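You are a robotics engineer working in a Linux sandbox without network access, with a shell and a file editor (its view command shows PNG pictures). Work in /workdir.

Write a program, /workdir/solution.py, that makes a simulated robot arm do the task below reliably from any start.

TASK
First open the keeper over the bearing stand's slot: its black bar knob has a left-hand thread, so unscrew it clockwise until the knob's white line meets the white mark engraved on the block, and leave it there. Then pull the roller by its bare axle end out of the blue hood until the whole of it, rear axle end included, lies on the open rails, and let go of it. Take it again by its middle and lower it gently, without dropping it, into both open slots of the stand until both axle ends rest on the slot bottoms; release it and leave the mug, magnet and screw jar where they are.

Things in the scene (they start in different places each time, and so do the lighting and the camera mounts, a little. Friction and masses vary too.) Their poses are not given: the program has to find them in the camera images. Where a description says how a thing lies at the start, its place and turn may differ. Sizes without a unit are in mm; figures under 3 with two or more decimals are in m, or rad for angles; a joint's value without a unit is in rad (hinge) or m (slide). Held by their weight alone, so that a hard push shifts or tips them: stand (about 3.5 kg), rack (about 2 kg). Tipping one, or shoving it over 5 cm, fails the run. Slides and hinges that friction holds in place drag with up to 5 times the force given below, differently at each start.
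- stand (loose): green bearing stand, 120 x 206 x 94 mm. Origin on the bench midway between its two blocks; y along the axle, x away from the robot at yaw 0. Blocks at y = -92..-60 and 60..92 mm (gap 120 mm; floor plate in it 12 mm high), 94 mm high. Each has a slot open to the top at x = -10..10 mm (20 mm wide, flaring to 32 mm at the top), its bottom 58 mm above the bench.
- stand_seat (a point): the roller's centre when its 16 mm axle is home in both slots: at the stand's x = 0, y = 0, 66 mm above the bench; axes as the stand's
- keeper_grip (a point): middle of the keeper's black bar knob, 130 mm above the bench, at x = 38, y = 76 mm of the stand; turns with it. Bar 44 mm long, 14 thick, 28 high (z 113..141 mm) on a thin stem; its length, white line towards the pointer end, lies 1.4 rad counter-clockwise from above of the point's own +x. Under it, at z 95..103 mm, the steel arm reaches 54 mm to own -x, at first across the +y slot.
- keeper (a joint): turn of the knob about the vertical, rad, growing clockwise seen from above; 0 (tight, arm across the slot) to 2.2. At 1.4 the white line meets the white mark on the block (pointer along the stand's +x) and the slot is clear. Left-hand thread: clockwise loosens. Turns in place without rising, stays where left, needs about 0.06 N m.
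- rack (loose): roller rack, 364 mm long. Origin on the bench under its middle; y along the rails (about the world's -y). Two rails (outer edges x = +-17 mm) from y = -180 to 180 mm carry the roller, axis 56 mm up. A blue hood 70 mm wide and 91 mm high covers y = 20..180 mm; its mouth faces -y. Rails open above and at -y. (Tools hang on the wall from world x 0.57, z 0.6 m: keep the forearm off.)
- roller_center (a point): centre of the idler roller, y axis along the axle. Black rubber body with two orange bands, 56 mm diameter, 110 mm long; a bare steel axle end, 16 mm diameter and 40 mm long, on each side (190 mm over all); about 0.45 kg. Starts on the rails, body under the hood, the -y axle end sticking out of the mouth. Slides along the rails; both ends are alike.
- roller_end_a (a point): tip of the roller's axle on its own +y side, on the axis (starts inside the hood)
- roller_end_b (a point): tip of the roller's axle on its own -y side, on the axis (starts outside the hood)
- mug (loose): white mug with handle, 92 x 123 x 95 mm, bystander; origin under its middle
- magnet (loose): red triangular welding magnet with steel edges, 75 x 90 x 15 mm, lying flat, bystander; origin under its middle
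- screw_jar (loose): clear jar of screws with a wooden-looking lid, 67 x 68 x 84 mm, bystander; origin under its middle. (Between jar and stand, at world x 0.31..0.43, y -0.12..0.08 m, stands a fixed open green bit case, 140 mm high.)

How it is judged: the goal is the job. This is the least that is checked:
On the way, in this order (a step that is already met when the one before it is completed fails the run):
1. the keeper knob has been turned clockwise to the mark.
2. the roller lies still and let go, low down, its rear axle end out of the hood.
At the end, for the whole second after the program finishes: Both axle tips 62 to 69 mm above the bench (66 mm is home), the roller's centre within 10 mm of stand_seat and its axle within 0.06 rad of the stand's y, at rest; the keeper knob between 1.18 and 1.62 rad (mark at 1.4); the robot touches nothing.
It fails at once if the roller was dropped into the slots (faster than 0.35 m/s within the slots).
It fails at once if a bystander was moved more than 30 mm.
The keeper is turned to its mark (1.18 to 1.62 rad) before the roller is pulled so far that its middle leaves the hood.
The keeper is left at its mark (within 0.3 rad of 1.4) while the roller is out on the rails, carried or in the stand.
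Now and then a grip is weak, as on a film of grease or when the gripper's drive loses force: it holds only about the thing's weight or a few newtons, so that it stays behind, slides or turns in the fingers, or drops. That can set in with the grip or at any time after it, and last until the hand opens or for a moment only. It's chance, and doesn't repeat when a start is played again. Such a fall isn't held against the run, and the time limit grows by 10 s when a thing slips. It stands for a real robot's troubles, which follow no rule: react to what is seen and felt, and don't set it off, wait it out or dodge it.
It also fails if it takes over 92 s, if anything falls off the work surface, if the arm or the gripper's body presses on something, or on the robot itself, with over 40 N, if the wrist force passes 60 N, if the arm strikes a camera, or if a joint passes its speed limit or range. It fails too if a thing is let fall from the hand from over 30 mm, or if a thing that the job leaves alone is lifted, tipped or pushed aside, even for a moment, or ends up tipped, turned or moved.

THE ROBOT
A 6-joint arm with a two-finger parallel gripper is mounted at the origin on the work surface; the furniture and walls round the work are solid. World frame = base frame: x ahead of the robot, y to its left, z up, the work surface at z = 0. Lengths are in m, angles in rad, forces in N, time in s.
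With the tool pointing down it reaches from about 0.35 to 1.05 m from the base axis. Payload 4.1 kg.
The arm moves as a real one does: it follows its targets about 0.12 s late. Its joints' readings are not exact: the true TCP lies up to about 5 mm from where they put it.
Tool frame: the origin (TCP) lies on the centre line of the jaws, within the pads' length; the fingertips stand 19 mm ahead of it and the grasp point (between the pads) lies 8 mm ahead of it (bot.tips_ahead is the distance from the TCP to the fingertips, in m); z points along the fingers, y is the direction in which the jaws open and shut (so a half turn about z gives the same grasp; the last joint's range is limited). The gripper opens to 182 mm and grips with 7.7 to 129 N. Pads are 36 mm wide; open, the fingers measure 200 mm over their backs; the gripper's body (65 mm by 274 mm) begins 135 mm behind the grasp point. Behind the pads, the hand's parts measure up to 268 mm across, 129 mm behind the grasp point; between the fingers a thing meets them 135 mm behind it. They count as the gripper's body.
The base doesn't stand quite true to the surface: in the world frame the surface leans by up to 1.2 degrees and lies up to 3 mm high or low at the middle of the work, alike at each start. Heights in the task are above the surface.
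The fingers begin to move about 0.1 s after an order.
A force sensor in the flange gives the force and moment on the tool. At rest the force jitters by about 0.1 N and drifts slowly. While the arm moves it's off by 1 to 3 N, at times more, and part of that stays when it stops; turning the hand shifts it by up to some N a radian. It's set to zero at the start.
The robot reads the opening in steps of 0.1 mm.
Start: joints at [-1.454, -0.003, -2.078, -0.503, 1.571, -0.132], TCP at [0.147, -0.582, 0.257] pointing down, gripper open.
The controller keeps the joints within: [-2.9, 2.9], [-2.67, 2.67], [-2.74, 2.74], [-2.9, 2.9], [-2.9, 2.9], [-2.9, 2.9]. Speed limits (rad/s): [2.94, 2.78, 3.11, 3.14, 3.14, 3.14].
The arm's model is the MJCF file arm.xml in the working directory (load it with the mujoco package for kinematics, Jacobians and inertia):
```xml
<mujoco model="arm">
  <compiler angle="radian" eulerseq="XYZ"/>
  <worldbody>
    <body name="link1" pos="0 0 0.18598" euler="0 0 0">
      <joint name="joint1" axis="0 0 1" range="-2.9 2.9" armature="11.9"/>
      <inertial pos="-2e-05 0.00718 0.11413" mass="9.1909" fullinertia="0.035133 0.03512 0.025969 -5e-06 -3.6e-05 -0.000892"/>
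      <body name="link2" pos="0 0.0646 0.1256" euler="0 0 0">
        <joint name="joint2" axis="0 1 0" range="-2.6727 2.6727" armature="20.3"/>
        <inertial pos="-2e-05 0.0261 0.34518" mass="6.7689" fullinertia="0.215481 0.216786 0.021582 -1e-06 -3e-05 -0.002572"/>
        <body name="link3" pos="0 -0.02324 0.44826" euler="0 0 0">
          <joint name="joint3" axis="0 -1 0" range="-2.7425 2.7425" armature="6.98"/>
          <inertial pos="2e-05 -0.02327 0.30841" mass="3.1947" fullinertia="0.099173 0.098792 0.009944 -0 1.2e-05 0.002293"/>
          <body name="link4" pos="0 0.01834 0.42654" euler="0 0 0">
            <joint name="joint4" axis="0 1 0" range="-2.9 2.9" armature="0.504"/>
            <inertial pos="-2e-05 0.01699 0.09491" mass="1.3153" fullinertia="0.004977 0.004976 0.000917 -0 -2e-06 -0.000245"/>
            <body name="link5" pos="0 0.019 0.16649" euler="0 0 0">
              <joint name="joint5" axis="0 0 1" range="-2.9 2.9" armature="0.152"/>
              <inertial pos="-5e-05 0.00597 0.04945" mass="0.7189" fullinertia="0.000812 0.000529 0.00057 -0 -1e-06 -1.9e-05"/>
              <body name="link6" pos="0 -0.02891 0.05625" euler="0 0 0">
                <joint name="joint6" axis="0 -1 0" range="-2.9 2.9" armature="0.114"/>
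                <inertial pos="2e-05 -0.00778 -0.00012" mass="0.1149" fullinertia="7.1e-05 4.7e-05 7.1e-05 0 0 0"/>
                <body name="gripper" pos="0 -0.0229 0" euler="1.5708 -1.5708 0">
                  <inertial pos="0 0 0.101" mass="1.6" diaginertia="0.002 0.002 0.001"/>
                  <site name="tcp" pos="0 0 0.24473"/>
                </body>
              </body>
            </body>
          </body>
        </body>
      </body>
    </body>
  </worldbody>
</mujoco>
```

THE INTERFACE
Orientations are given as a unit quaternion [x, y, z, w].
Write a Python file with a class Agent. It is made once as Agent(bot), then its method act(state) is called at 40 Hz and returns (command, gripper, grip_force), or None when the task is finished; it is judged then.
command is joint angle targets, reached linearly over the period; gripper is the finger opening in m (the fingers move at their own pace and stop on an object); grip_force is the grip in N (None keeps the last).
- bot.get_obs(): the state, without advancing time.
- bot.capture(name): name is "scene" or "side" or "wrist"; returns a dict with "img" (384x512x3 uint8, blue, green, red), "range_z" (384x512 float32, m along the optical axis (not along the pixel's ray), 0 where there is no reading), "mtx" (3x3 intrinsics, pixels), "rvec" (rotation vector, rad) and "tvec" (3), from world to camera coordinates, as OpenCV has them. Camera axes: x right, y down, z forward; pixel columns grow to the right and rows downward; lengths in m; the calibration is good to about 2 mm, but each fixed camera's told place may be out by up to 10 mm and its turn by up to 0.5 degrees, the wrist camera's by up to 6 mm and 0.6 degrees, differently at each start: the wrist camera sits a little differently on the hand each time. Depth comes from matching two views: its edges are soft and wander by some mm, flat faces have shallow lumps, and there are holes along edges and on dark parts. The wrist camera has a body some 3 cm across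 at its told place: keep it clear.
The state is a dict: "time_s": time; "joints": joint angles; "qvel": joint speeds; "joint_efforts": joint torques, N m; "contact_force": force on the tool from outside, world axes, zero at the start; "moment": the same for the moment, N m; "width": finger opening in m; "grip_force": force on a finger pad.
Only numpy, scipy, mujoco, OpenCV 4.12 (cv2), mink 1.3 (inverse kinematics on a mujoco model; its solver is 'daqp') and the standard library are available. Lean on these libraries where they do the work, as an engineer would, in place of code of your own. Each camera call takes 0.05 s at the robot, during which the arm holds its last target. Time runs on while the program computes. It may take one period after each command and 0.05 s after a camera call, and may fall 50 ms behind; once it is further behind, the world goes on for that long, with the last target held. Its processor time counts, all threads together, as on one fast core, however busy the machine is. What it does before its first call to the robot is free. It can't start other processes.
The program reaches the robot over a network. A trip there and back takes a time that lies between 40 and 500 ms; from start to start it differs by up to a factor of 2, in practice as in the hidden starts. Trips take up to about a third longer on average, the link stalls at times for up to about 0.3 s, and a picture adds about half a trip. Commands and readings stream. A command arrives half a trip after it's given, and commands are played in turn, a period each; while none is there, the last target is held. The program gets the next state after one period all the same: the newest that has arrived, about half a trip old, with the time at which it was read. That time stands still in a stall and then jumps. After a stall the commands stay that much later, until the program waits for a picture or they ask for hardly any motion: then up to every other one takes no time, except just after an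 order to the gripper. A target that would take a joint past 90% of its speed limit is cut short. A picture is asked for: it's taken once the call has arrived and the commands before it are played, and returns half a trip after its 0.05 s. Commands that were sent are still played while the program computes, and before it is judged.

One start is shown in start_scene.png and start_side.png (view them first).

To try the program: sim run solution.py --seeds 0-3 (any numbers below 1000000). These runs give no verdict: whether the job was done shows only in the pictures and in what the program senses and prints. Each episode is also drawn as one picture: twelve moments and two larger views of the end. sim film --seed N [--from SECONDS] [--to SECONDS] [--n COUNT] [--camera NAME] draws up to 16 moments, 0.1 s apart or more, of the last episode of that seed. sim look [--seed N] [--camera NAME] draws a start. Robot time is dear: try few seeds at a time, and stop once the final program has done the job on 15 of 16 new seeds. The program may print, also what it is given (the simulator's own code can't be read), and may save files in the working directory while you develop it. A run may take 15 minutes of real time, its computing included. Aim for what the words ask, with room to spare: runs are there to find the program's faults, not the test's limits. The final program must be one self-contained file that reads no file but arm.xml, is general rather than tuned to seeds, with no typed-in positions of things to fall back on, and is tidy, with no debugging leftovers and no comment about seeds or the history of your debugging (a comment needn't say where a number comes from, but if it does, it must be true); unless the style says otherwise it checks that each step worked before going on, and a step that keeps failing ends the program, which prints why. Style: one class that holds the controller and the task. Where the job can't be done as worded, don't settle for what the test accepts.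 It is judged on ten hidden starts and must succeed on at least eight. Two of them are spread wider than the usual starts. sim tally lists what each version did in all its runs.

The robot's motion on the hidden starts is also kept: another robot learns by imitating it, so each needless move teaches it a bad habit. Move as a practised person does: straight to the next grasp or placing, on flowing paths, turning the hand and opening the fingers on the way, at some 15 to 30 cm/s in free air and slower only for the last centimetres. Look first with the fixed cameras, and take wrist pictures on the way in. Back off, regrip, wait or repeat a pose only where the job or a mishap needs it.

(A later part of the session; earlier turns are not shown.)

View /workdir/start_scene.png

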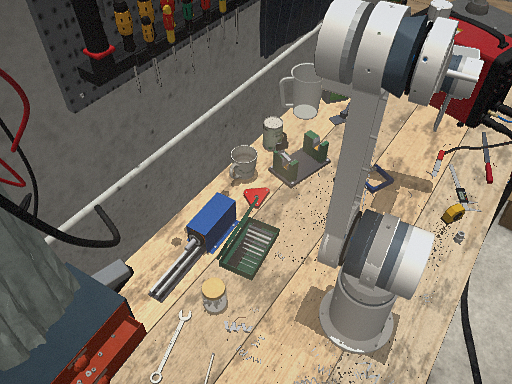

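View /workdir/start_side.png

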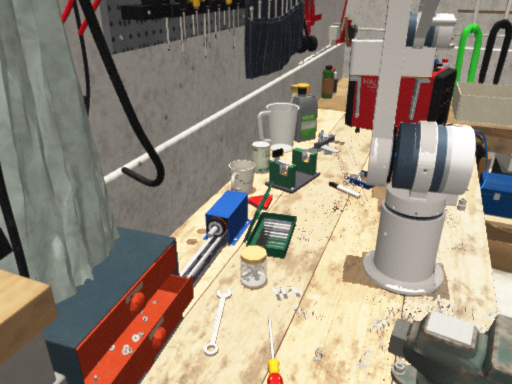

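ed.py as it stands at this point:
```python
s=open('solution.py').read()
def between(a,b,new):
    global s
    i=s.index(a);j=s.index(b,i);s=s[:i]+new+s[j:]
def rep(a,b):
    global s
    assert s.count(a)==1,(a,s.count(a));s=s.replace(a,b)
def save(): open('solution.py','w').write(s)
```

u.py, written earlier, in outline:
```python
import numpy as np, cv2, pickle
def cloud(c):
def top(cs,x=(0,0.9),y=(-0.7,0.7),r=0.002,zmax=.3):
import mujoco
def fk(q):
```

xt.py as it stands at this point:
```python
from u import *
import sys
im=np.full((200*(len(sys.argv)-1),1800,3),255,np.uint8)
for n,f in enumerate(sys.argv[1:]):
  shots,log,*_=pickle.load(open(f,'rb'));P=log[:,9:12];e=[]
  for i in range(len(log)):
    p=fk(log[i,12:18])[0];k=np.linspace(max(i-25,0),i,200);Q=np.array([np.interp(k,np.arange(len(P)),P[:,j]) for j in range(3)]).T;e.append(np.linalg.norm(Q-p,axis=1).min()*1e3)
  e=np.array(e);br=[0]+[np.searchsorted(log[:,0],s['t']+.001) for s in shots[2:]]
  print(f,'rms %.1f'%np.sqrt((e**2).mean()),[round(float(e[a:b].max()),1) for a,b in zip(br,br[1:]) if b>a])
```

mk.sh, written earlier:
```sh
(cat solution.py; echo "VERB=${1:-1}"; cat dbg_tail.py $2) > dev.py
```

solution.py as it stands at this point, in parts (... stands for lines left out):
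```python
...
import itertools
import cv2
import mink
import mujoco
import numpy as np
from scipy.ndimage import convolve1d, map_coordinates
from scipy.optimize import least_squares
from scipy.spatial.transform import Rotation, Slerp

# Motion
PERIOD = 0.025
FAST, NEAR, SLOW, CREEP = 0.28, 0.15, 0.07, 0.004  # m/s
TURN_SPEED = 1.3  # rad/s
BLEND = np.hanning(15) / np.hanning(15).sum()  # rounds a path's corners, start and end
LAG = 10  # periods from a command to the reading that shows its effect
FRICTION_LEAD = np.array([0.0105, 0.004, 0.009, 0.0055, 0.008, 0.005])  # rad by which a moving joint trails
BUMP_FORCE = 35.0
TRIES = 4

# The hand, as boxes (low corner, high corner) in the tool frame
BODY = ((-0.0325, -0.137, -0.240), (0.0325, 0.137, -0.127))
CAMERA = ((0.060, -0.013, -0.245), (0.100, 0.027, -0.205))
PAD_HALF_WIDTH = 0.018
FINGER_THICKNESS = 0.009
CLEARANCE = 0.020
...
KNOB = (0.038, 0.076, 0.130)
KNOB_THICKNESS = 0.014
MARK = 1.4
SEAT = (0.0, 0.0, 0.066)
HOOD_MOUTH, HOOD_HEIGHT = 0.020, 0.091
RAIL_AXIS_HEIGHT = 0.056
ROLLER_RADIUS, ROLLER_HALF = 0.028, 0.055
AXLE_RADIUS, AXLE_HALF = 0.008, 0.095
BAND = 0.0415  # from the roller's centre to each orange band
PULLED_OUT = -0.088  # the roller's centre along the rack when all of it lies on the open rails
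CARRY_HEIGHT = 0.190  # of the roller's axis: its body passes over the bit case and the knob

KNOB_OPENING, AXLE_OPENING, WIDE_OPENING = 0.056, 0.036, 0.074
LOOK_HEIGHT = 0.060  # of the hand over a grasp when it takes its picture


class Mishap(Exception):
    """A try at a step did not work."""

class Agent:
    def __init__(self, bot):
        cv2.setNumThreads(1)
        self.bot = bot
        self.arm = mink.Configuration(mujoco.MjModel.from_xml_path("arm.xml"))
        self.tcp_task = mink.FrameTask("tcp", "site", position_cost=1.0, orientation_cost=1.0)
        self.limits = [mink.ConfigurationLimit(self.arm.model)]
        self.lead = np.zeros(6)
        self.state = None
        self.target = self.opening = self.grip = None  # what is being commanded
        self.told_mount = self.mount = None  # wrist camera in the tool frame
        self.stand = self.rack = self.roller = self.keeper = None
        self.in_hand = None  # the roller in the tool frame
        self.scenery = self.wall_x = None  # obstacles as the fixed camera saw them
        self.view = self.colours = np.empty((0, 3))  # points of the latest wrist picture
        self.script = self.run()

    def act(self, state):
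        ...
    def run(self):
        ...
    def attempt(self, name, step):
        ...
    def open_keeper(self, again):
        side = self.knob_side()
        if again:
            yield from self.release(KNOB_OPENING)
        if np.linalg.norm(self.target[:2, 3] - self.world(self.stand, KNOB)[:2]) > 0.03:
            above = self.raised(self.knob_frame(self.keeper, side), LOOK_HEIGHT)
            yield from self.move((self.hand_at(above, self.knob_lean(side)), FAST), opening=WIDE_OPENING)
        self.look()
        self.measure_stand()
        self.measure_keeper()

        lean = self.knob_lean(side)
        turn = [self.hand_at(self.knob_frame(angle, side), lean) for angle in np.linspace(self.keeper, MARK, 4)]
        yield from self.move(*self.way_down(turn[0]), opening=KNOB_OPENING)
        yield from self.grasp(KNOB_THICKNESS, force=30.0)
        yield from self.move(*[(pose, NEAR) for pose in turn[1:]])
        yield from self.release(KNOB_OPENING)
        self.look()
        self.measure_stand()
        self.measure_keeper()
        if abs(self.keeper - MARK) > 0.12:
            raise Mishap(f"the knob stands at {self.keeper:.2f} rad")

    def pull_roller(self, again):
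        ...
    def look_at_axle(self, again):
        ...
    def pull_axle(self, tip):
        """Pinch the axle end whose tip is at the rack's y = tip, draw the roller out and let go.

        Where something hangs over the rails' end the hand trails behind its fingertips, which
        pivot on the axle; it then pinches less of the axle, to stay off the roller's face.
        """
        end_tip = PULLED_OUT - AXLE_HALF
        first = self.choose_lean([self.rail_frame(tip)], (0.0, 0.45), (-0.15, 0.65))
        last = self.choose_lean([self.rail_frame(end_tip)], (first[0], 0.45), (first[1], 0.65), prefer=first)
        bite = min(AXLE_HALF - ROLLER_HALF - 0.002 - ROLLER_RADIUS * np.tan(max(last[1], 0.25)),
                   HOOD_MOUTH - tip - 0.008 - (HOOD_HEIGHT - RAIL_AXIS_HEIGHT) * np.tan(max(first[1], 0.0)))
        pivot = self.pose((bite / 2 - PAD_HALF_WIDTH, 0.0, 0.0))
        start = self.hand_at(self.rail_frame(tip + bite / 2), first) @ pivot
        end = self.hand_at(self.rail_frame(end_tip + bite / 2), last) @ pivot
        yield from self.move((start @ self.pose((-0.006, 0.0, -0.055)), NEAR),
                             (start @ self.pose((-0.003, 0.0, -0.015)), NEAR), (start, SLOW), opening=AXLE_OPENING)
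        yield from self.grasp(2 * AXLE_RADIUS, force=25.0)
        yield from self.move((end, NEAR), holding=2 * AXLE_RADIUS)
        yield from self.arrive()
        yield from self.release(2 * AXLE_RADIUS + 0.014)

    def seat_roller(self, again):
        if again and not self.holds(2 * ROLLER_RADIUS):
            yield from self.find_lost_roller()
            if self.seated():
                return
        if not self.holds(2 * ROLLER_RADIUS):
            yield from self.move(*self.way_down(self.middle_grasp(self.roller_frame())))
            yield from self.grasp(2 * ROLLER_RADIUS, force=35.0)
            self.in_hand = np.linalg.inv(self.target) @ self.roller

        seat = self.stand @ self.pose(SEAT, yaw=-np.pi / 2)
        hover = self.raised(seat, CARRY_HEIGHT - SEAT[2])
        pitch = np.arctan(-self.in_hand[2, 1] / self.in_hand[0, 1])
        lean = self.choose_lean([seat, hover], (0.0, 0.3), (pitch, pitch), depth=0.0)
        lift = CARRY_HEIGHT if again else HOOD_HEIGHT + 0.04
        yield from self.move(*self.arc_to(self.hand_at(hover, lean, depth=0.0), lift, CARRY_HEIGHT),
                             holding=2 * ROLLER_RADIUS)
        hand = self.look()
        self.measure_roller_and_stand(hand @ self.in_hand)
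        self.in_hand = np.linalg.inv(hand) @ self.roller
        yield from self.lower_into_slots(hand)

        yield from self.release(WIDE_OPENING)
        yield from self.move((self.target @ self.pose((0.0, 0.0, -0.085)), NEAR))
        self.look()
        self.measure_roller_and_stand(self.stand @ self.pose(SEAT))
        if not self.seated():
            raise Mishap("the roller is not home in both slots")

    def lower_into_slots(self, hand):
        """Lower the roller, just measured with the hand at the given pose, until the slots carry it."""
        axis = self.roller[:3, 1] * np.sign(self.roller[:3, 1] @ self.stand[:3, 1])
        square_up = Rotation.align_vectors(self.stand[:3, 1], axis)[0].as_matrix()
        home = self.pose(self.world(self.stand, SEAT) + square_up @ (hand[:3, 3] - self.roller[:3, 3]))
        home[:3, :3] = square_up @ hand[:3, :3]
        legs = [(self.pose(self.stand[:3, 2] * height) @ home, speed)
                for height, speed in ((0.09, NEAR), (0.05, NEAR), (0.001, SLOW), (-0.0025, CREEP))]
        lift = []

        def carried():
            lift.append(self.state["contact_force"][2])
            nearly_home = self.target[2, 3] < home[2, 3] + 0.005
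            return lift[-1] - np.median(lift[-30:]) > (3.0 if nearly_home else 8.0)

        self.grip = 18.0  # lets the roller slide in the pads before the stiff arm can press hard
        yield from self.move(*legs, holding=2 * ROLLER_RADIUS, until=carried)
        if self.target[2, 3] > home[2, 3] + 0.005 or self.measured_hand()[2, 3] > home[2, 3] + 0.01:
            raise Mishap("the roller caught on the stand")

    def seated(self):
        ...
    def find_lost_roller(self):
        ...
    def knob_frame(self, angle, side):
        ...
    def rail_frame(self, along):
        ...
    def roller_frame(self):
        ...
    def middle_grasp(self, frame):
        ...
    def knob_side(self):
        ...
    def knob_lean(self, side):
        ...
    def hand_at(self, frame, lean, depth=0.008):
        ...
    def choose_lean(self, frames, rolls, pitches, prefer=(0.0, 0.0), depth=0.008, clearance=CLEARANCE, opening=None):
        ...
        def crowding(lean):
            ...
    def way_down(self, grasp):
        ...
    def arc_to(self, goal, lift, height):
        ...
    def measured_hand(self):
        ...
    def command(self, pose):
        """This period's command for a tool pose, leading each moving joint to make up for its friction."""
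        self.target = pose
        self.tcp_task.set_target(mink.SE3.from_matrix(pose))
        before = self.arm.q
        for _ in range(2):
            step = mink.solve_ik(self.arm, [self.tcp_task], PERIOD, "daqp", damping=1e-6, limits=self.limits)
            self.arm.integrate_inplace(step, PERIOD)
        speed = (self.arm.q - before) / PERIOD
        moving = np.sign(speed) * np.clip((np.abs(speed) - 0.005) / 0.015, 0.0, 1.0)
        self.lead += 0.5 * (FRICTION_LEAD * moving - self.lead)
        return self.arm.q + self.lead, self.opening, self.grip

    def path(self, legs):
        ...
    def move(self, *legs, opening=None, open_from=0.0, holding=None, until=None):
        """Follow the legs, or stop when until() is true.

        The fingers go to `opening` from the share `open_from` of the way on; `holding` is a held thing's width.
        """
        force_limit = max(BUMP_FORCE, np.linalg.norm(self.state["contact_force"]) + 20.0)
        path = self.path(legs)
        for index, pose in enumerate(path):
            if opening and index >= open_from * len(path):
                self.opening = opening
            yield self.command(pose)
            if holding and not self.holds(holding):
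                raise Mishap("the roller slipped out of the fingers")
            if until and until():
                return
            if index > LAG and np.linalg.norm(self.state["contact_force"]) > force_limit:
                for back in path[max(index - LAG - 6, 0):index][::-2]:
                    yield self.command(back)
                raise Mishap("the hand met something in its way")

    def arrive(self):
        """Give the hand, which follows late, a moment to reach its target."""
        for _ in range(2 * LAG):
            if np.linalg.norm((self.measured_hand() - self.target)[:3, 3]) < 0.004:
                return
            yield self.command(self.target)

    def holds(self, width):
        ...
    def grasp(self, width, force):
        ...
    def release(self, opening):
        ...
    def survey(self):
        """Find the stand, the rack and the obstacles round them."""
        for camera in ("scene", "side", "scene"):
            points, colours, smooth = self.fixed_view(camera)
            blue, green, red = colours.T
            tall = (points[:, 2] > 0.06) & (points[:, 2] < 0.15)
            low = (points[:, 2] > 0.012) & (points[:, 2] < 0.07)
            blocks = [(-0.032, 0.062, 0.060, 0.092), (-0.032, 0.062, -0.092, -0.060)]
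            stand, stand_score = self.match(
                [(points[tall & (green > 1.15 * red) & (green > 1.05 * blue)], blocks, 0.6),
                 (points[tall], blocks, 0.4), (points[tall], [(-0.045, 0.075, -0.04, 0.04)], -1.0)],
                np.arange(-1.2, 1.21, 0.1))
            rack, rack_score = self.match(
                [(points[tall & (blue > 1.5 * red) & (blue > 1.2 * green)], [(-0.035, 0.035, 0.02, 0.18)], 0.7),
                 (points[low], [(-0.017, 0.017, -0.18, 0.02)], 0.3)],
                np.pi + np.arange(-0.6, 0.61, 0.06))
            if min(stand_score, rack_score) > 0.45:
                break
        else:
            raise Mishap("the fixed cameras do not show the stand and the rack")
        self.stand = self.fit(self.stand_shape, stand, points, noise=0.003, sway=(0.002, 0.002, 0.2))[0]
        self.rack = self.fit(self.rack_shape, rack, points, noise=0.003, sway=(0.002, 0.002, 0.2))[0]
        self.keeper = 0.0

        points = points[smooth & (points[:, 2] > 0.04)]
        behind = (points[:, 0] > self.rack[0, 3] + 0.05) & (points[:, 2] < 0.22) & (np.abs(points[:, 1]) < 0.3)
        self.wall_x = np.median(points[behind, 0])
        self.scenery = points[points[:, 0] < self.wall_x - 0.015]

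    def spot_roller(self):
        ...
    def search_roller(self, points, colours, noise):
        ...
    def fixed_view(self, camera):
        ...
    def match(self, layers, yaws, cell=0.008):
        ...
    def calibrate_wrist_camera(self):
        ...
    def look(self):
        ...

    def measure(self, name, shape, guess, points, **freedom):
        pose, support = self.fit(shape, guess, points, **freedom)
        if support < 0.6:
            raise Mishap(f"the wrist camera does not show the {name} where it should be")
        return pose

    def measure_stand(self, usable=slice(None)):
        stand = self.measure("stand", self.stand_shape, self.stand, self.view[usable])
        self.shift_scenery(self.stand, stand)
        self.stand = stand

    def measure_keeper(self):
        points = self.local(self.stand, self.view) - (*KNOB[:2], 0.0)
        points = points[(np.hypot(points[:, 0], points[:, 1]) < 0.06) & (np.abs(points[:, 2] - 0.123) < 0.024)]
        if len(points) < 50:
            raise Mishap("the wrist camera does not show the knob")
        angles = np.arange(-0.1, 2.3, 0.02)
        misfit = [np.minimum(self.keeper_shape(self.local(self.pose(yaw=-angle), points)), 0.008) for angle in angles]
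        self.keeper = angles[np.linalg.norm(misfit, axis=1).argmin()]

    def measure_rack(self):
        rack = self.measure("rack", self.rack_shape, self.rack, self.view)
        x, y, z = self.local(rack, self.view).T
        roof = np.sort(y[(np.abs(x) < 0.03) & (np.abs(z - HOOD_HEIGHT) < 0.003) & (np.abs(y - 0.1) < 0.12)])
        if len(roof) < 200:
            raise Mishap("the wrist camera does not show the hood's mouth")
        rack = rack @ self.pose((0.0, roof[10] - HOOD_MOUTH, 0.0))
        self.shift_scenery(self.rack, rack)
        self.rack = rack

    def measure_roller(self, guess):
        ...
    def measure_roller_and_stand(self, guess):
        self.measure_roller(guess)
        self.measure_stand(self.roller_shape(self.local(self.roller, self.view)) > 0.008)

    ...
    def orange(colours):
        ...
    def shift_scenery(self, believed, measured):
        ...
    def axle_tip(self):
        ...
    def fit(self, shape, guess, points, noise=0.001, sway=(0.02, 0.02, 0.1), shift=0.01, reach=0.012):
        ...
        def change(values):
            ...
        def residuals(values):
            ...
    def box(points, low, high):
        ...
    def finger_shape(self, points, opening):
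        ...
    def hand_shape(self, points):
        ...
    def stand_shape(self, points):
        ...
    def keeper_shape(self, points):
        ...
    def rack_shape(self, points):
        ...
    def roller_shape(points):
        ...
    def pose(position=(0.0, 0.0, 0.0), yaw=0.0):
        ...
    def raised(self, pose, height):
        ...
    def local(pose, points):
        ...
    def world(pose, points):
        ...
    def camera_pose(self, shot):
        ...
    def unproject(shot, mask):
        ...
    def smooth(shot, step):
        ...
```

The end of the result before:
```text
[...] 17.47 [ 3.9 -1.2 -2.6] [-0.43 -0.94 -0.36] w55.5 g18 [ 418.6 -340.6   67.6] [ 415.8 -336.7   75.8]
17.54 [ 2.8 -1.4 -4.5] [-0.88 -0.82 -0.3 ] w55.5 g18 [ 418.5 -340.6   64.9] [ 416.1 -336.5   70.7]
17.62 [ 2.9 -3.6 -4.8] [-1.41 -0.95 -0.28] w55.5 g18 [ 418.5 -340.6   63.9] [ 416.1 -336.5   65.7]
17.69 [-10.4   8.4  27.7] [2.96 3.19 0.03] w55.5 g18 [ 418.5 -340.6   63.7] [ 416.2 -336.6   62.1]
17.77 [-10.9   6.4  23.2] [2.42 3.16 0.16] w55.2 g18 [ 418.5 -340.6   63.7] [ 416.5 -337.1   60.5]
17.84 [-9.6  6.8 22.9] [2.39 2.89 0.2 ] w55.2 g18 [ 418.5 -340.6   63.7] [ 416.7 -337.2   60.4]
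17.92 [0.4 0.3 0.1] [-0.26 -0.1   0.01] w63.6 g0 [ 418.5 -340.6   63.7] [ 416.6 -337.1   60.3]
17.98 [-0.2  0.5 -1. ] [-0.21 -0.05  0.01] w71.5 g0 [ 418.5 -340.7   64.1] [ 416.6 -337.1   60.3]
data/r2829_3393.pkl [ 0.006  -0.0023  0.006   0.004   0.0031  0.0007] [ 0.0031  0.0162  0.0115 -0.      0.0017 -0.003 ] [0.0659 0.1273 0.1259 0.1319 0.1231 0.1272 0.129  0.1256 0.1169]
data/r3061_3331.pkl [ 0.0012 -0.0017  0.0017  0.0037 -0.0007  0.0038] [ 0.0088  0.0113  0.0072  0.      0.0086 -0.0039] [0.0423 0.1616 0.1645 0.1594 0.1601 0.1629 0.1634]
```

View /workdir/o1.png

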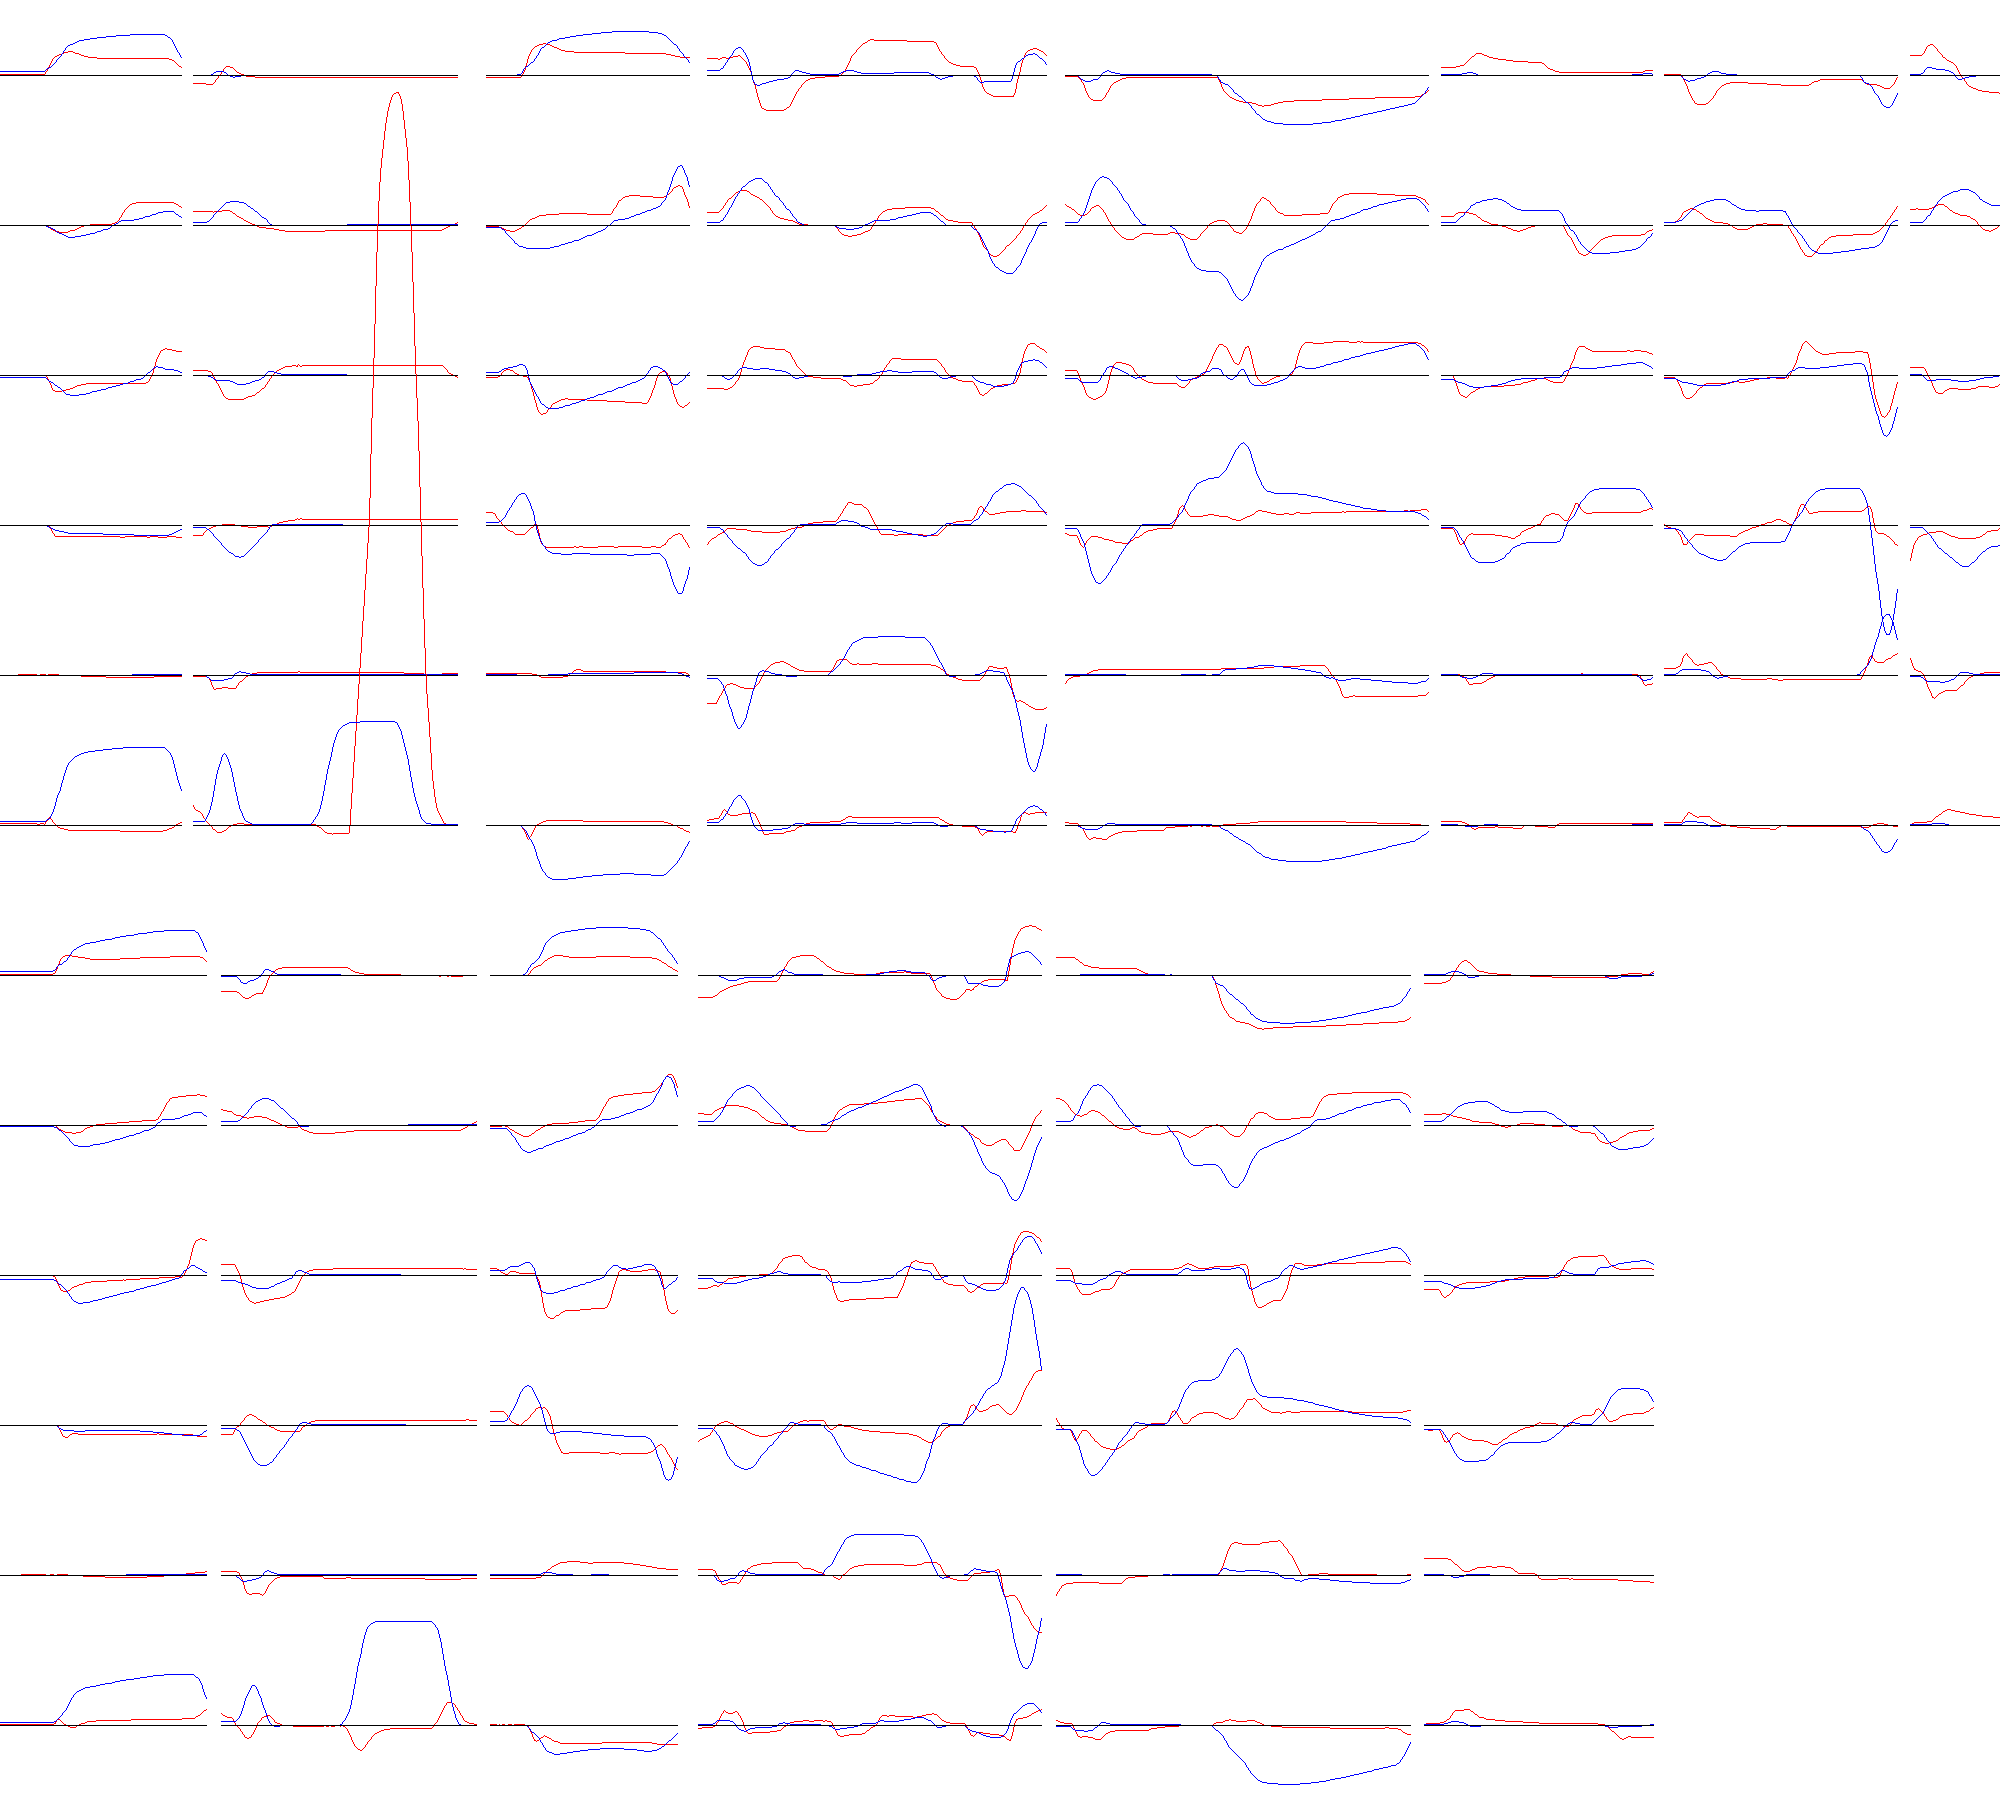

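```bash
cd /workdir; python - <<'E'
from ed import *
between("FRICTION_LEAD","BUMP_FORCE","")
rep("        before = self.arm.q\n","")
between("        speed = (self.arm.q - before)","    def path","        return self.arm.q, self.opening, self.grip\n\n")
rep("tool pose, leading each moving joint to make up for its friction.","tool pose.")
rep("        self.lead = np.zeros(6)\n","")
rep('''    def arrive(self):''','''    def arrive(self, tolerance):''')
rep("range(2 * LAG)","range(3 * LAG)");rep("[:3, 3]) < 0.004:","[:3, 3]) < tolerance:");rep("self.arrive()","self.arrive(0.005)")
rep("0.056, 0.036, 0.074","0.056, 0.042, 0.078")
rep("force=30.0","force=22.0")
rep("max(last[1], 0.25)","max(last[1], 0.45)");rep("tip - 0.008 -","tip - 0.014 -")
rep("0.15, 0.07, 0.004","0.15, 0.06, 0.004")
between("        hover = self.raised(seat","        hand = self.look()",'''        pitch = np.arctan(-self.in_hand[2, 1] / self.in_hand[0, 1])
        home = self.hand_at(seat, self.choose_lean([seat], (0.0, 0.3), (pitch, pitch), depth=0.0), depth=0.0)
        legs = [(self.raised(home, 0.09), NEAR)]
        if np.linalg.norm((home - self.target)[:2, 3]) > 0.02:
            lift = CARRY_HEIGHT if again else HOOD_HEIGHT + 0.04
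            legs = self.arc_to(self.raised(home, CARRY_HEIGHT - SEAT[2]), lift, CARRY_HEIGHT) + legs
        yield from self.move(*legs, holding=2 * ROLLER_RADIUS)
''')
rep("((0.09, NEAR), (0.05, NEAR), (0.001, SLOW)","((0.072, SLOW), (0.001, SLOW)")
rep("else 8.0","else 12.0")
rep('''        self.measure_stand(self.roller_shape(self.local(self.roller, self.view)) > 0.008)
''','''        rest = self.roller_shape(self.local(self.roller, self.view)) > 0.008
        self.view, self.colours = self.view[rest], self.colours[rest]
        self.measure_stand()
''')
rep("self, usable=slice(None)","self");rep("self.view[usable])","self.view)")
save()
E
cat > ins.py <<'E'
from u import *
import sys
for f in sys.argv[1:]:
  shots,log,*_=pickle.load(open(f,'rb'));L=log[log[:,0]>shots[-2]['t']];L=L[:np.nonzero(L[:,8]>1)[0][-1]+1];P=np.array([fk(r[12:18])[0] for r in L]);S=[x[1] for x in shots[-2]['fits'] if x[0]=='stand_shape'][0]
  d=(P-L[L[:,11].argmin(),9:12])@S[:3,:3]*1e3
  print(f,*[d[abs(d[:,2]-h).argmin(),:2].round(1) for h in(70,58,38,20,3)],'Fz end',L[-1,3].round(1),'max',L[:,3].max().round(1),'dur %.1f'%np.ptp(L[:,0]))
E
sh mk.sh 0; rm data/r*; sim run dev.py --seeds 1,4,6,7;python xt.py data/r*pkl; python ins.py data/r*pkl
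```

```text
seed 1: ran (26.04 s, 0.34 s of it while the program computed)
  peaks (forces smoothed over 0.04 s; joint_speed as a share of its limit): {'wrist_N': 14.32, 'joint_speed': 0.53}
  printed:
    r3061_3331
    Try 1 to pull the roller out: the rear axle end is not clear of the hood.
    Done: the roller is seated and the keeper is at its mark.
    peakF free/grip [3, 12, 7, 14, 5, 9, 5, 13, 3] 2.49 keeper 0.00 | 5.56 keeper 0.10 | 7.85 tip -0.0234 | 12.76 roller d [ 0.7 11.  -0.6] | 16.61 roller d [ 0.8 -1.5 -0.6] | 21.07 roller d [-0.1 -0.1 -0.8] | 21.07 keeper 1.34 | 24.72 roller d [ 0.6 -0.9 -0.5] | 24.72 keeper 1.34
     [-0.  0.] g123 w084   [-0.  0.] g117 w082   [0.1 0. ] g063 w025   [0.1 0. ] g052 w024   [0.25 0.55] g020 w038   [0.1  0.15] g028 w022   [0.15 0.5 ] g020 w026   [0.2  0.55] g019 w031   [0.1  0.15] g028 w022   [0.1  0.15] g030 w025   [0.   0.15] g082 w089 
    final keeper 1.34 [-0.  -0.5 65.5] [ 0.001 -0.    -0.005] stand [ 419.3 -342.1   -0.8] [-0.004  0.01   0.248] rack [509.9 117.1  -2.6] [ 0.001 -0.015  3.124]
seed 4: ran (25.52 s, 0.38 s of it while the program computed)
  peaks (forces smoothed over 0.04 s; joint_speed as a share of its limit): {'wrist_N': 12.44, 'joint_speed': 0.41}
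  printed:
    r2829_3393
    Try 1 to pull the roller out: the rear axle end is not clear of the hood.
    Done: the roller is seated and the keeper is at its mark.
    peakF free/grip [4, 16, 7, 12, 3, 7, 3, 21, 3, 14, 3] 2.17 keeper 0.00 | 5.48 keeper 0.18 | 7.92 tip -0.0226 | 12.76 roller d [ 0.2 11.7 -0.4] | 16.12 roller d [ 0.3 -3.  -0.4] | 20.79 roller d [-0.1 -0.2 -1.6] | 20.79 keeper 1.36 | 24.21 roller d [ 0.1 -0.8 -0.3] | 24.21 keeper 1.36
     [-0.  0.] g081 w072   [-0.  0.] g079 w074   [0.3 0. ] g104 w024   [ 0.25 -0.15] g017 w012   [0.3  0.35] g023 w021   [ 0.3 -0. ] g033 w021   [0.3 0.3] g026 w022   [0.3  0.35] g023 w021   [ 0.3 -0. ] g040 w021   [ 0.3 -0. ] g042 w025   [ 0. -0.] g072 w125 
    final keeper 1.36 [-0.6 -0.6 65.7] [-0.    -0.001  0.002] stand [ 389.6 -420.2   -0.3] [-0.009  0.012 -0.264] rack [543.   69.   -2.4] [ 0.    -0.022 -3.069]
seed 6: ran (26.0 s, 0.32 s of it while the program computed)
  peaks (forces smoothed over 0.04 s; joint_speed as a share of its limit): {'wrist_N': 13.54, 'joint_speed': 0.41}
  printed:
    r3096_3413
    Try 1 to pull the roller out: the rear axle end is not clear of the hood.
    Done: the roller is seated and the keeper is at its mark.
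    peakF free/grip [5, 18, 9, 16, 4, 15, 5, 11, 3] 2.50 keeper 0.00 | 5.51 keeper 0.26 | 8.06 tip -0.0315 | 13.05 roller d [-1.9 11.4  0.4] | 16.49 roller d [-0.8 -3.3  0.4] | 21.49 roller d [ 0.1  0.7 -0.1] | 21.49 keeper 1.36 | 24.67 roller d [0.2 0.1 0.1] | 24.67 keeper 1.36
     [-0.  0.] g098 w087   [-0.  0.] g096 w086   [0.1 0. ] g082 w028   [0.1 0. ] g046 w025   [0.2 0.4] g019 w037   [ 0.1 -0. ] g027 w025   [0.2  0.35] g020 w038   [0.2 0.4] g019 w037   [ 0.1 -0. ] g027 w025   [ 0.1 -0. ] g024 w026   [ 0. -0.] g068 w132 
    final keeper 1.36 [ 0.4 -0.  65.9] [ 0.003 -0.001 -0.007] stand [ 384.2 -426.1   -1.6] [-0.01   0.01  -0.099] rack [508.9  93.2  -3.7] [ 0.006 -0.013 -3.126]
seed 7: ran (21.6 s, 0.21 s of it while the program computed)
  peaks (forces smoothed over 0.04 s; joint_speed as a share of its limit): {'wrist_N': 12.1, 'joint_speed': 0.41}
  printed:
    r2722_3510
    Done: the roller is seated and the keeper is at its mark.
    peakF free/grip [4, 12, 8, 10, 3, 11, 2] 2.20 keeper 0.00 | 5.33 keeper 0.06 | 7.66 tip -0.0247 | 12.03 roller d [-0.4  2.4 -0.8] | 16.64 roller d [ 0.1 -0.4 -0.4] | 16.64 keeper 1.36 | 20.27 roller d [-0.3 -1.  -0.6] | 20.27 keeper 1.36
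     [-0.  0.] g091 w068   [-0.  0.] g086 w062   [0.25 0.  ] g107 w025   [0.25 0.  ] g020 w021   [0.3 0.2] g021 w026   [ 0.3 -0. ] g029 w027   [ 0.25 -0.  ] g040 w022   [ 0. -0.] g069 w108 
    final keeper 1.36 [-1.  -0.7 65.4] [-0.001 -0.001 -0.002] stand [ 408.6 -416.1    0.2] [-0.006  0.012 -0.081] rack [533.6  44.1  -1.7] [-0.001 -0.023  3.138]
seed 1 drawn, picture: /workdir/pics/film_24_1.png
seed 4 drawn, picture: /workdir/pics/film_24_4.png
seed 6 drawn, picture: /workdir/pics/film_24_6.png
seed 7 drawn, picture: /workdir/pics/film_24_7.png
4 run
data/r2722_3510.pkl rms 3.3 [4.9, 7.0, 7.0, 12.0, 10.4, 7.0]
data/r2829_3393.pkl rms 4.1 [5.2, 7.5, 7.6, 11.2, 6.6, 11.5, 7.2]
data/r3061_3331.pkl rms 4.0 [4.3, 8.4, 7.8, 8.6, 10.0, 11.0, 7.3]
data/r3096_3413.pkl rms 4.3 [4.6, 10.4, 8.1, 14.1, 10.5, 10.7, 7.1]
data/r2722_3510.pkl [-0.3  0.4] [0.2 0.1] [0.3 0.3] [0.5 0.5] [-0.6 -0.1] Fz end 9.2 max 9.2 dur 2.5
data/r2829_3393.pkl [-1.  -0.8] [-0.7 -1. ] [-0.5 -0.8] [-0.4 -0.6] [-0.3 -0.2] Fz end 11.7 max 11.7 dur 2.3
data/r3061_3331.pkl [-0.8 -0.1] [-0.6 -0.3] [-0.4 -0.3] [-0.2 -0.1] [-0.4  0.6] Fz end 10.8 max 10.8 dur 2.5
data/r3096_3413.pkl [-1.7 -1.4] [-1.5 -1.7] [-1.3 -1.5] [-0.1 -0.1] [-0.1  0.4] Fz end -1.1 max 9.8 dur 2.0
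```

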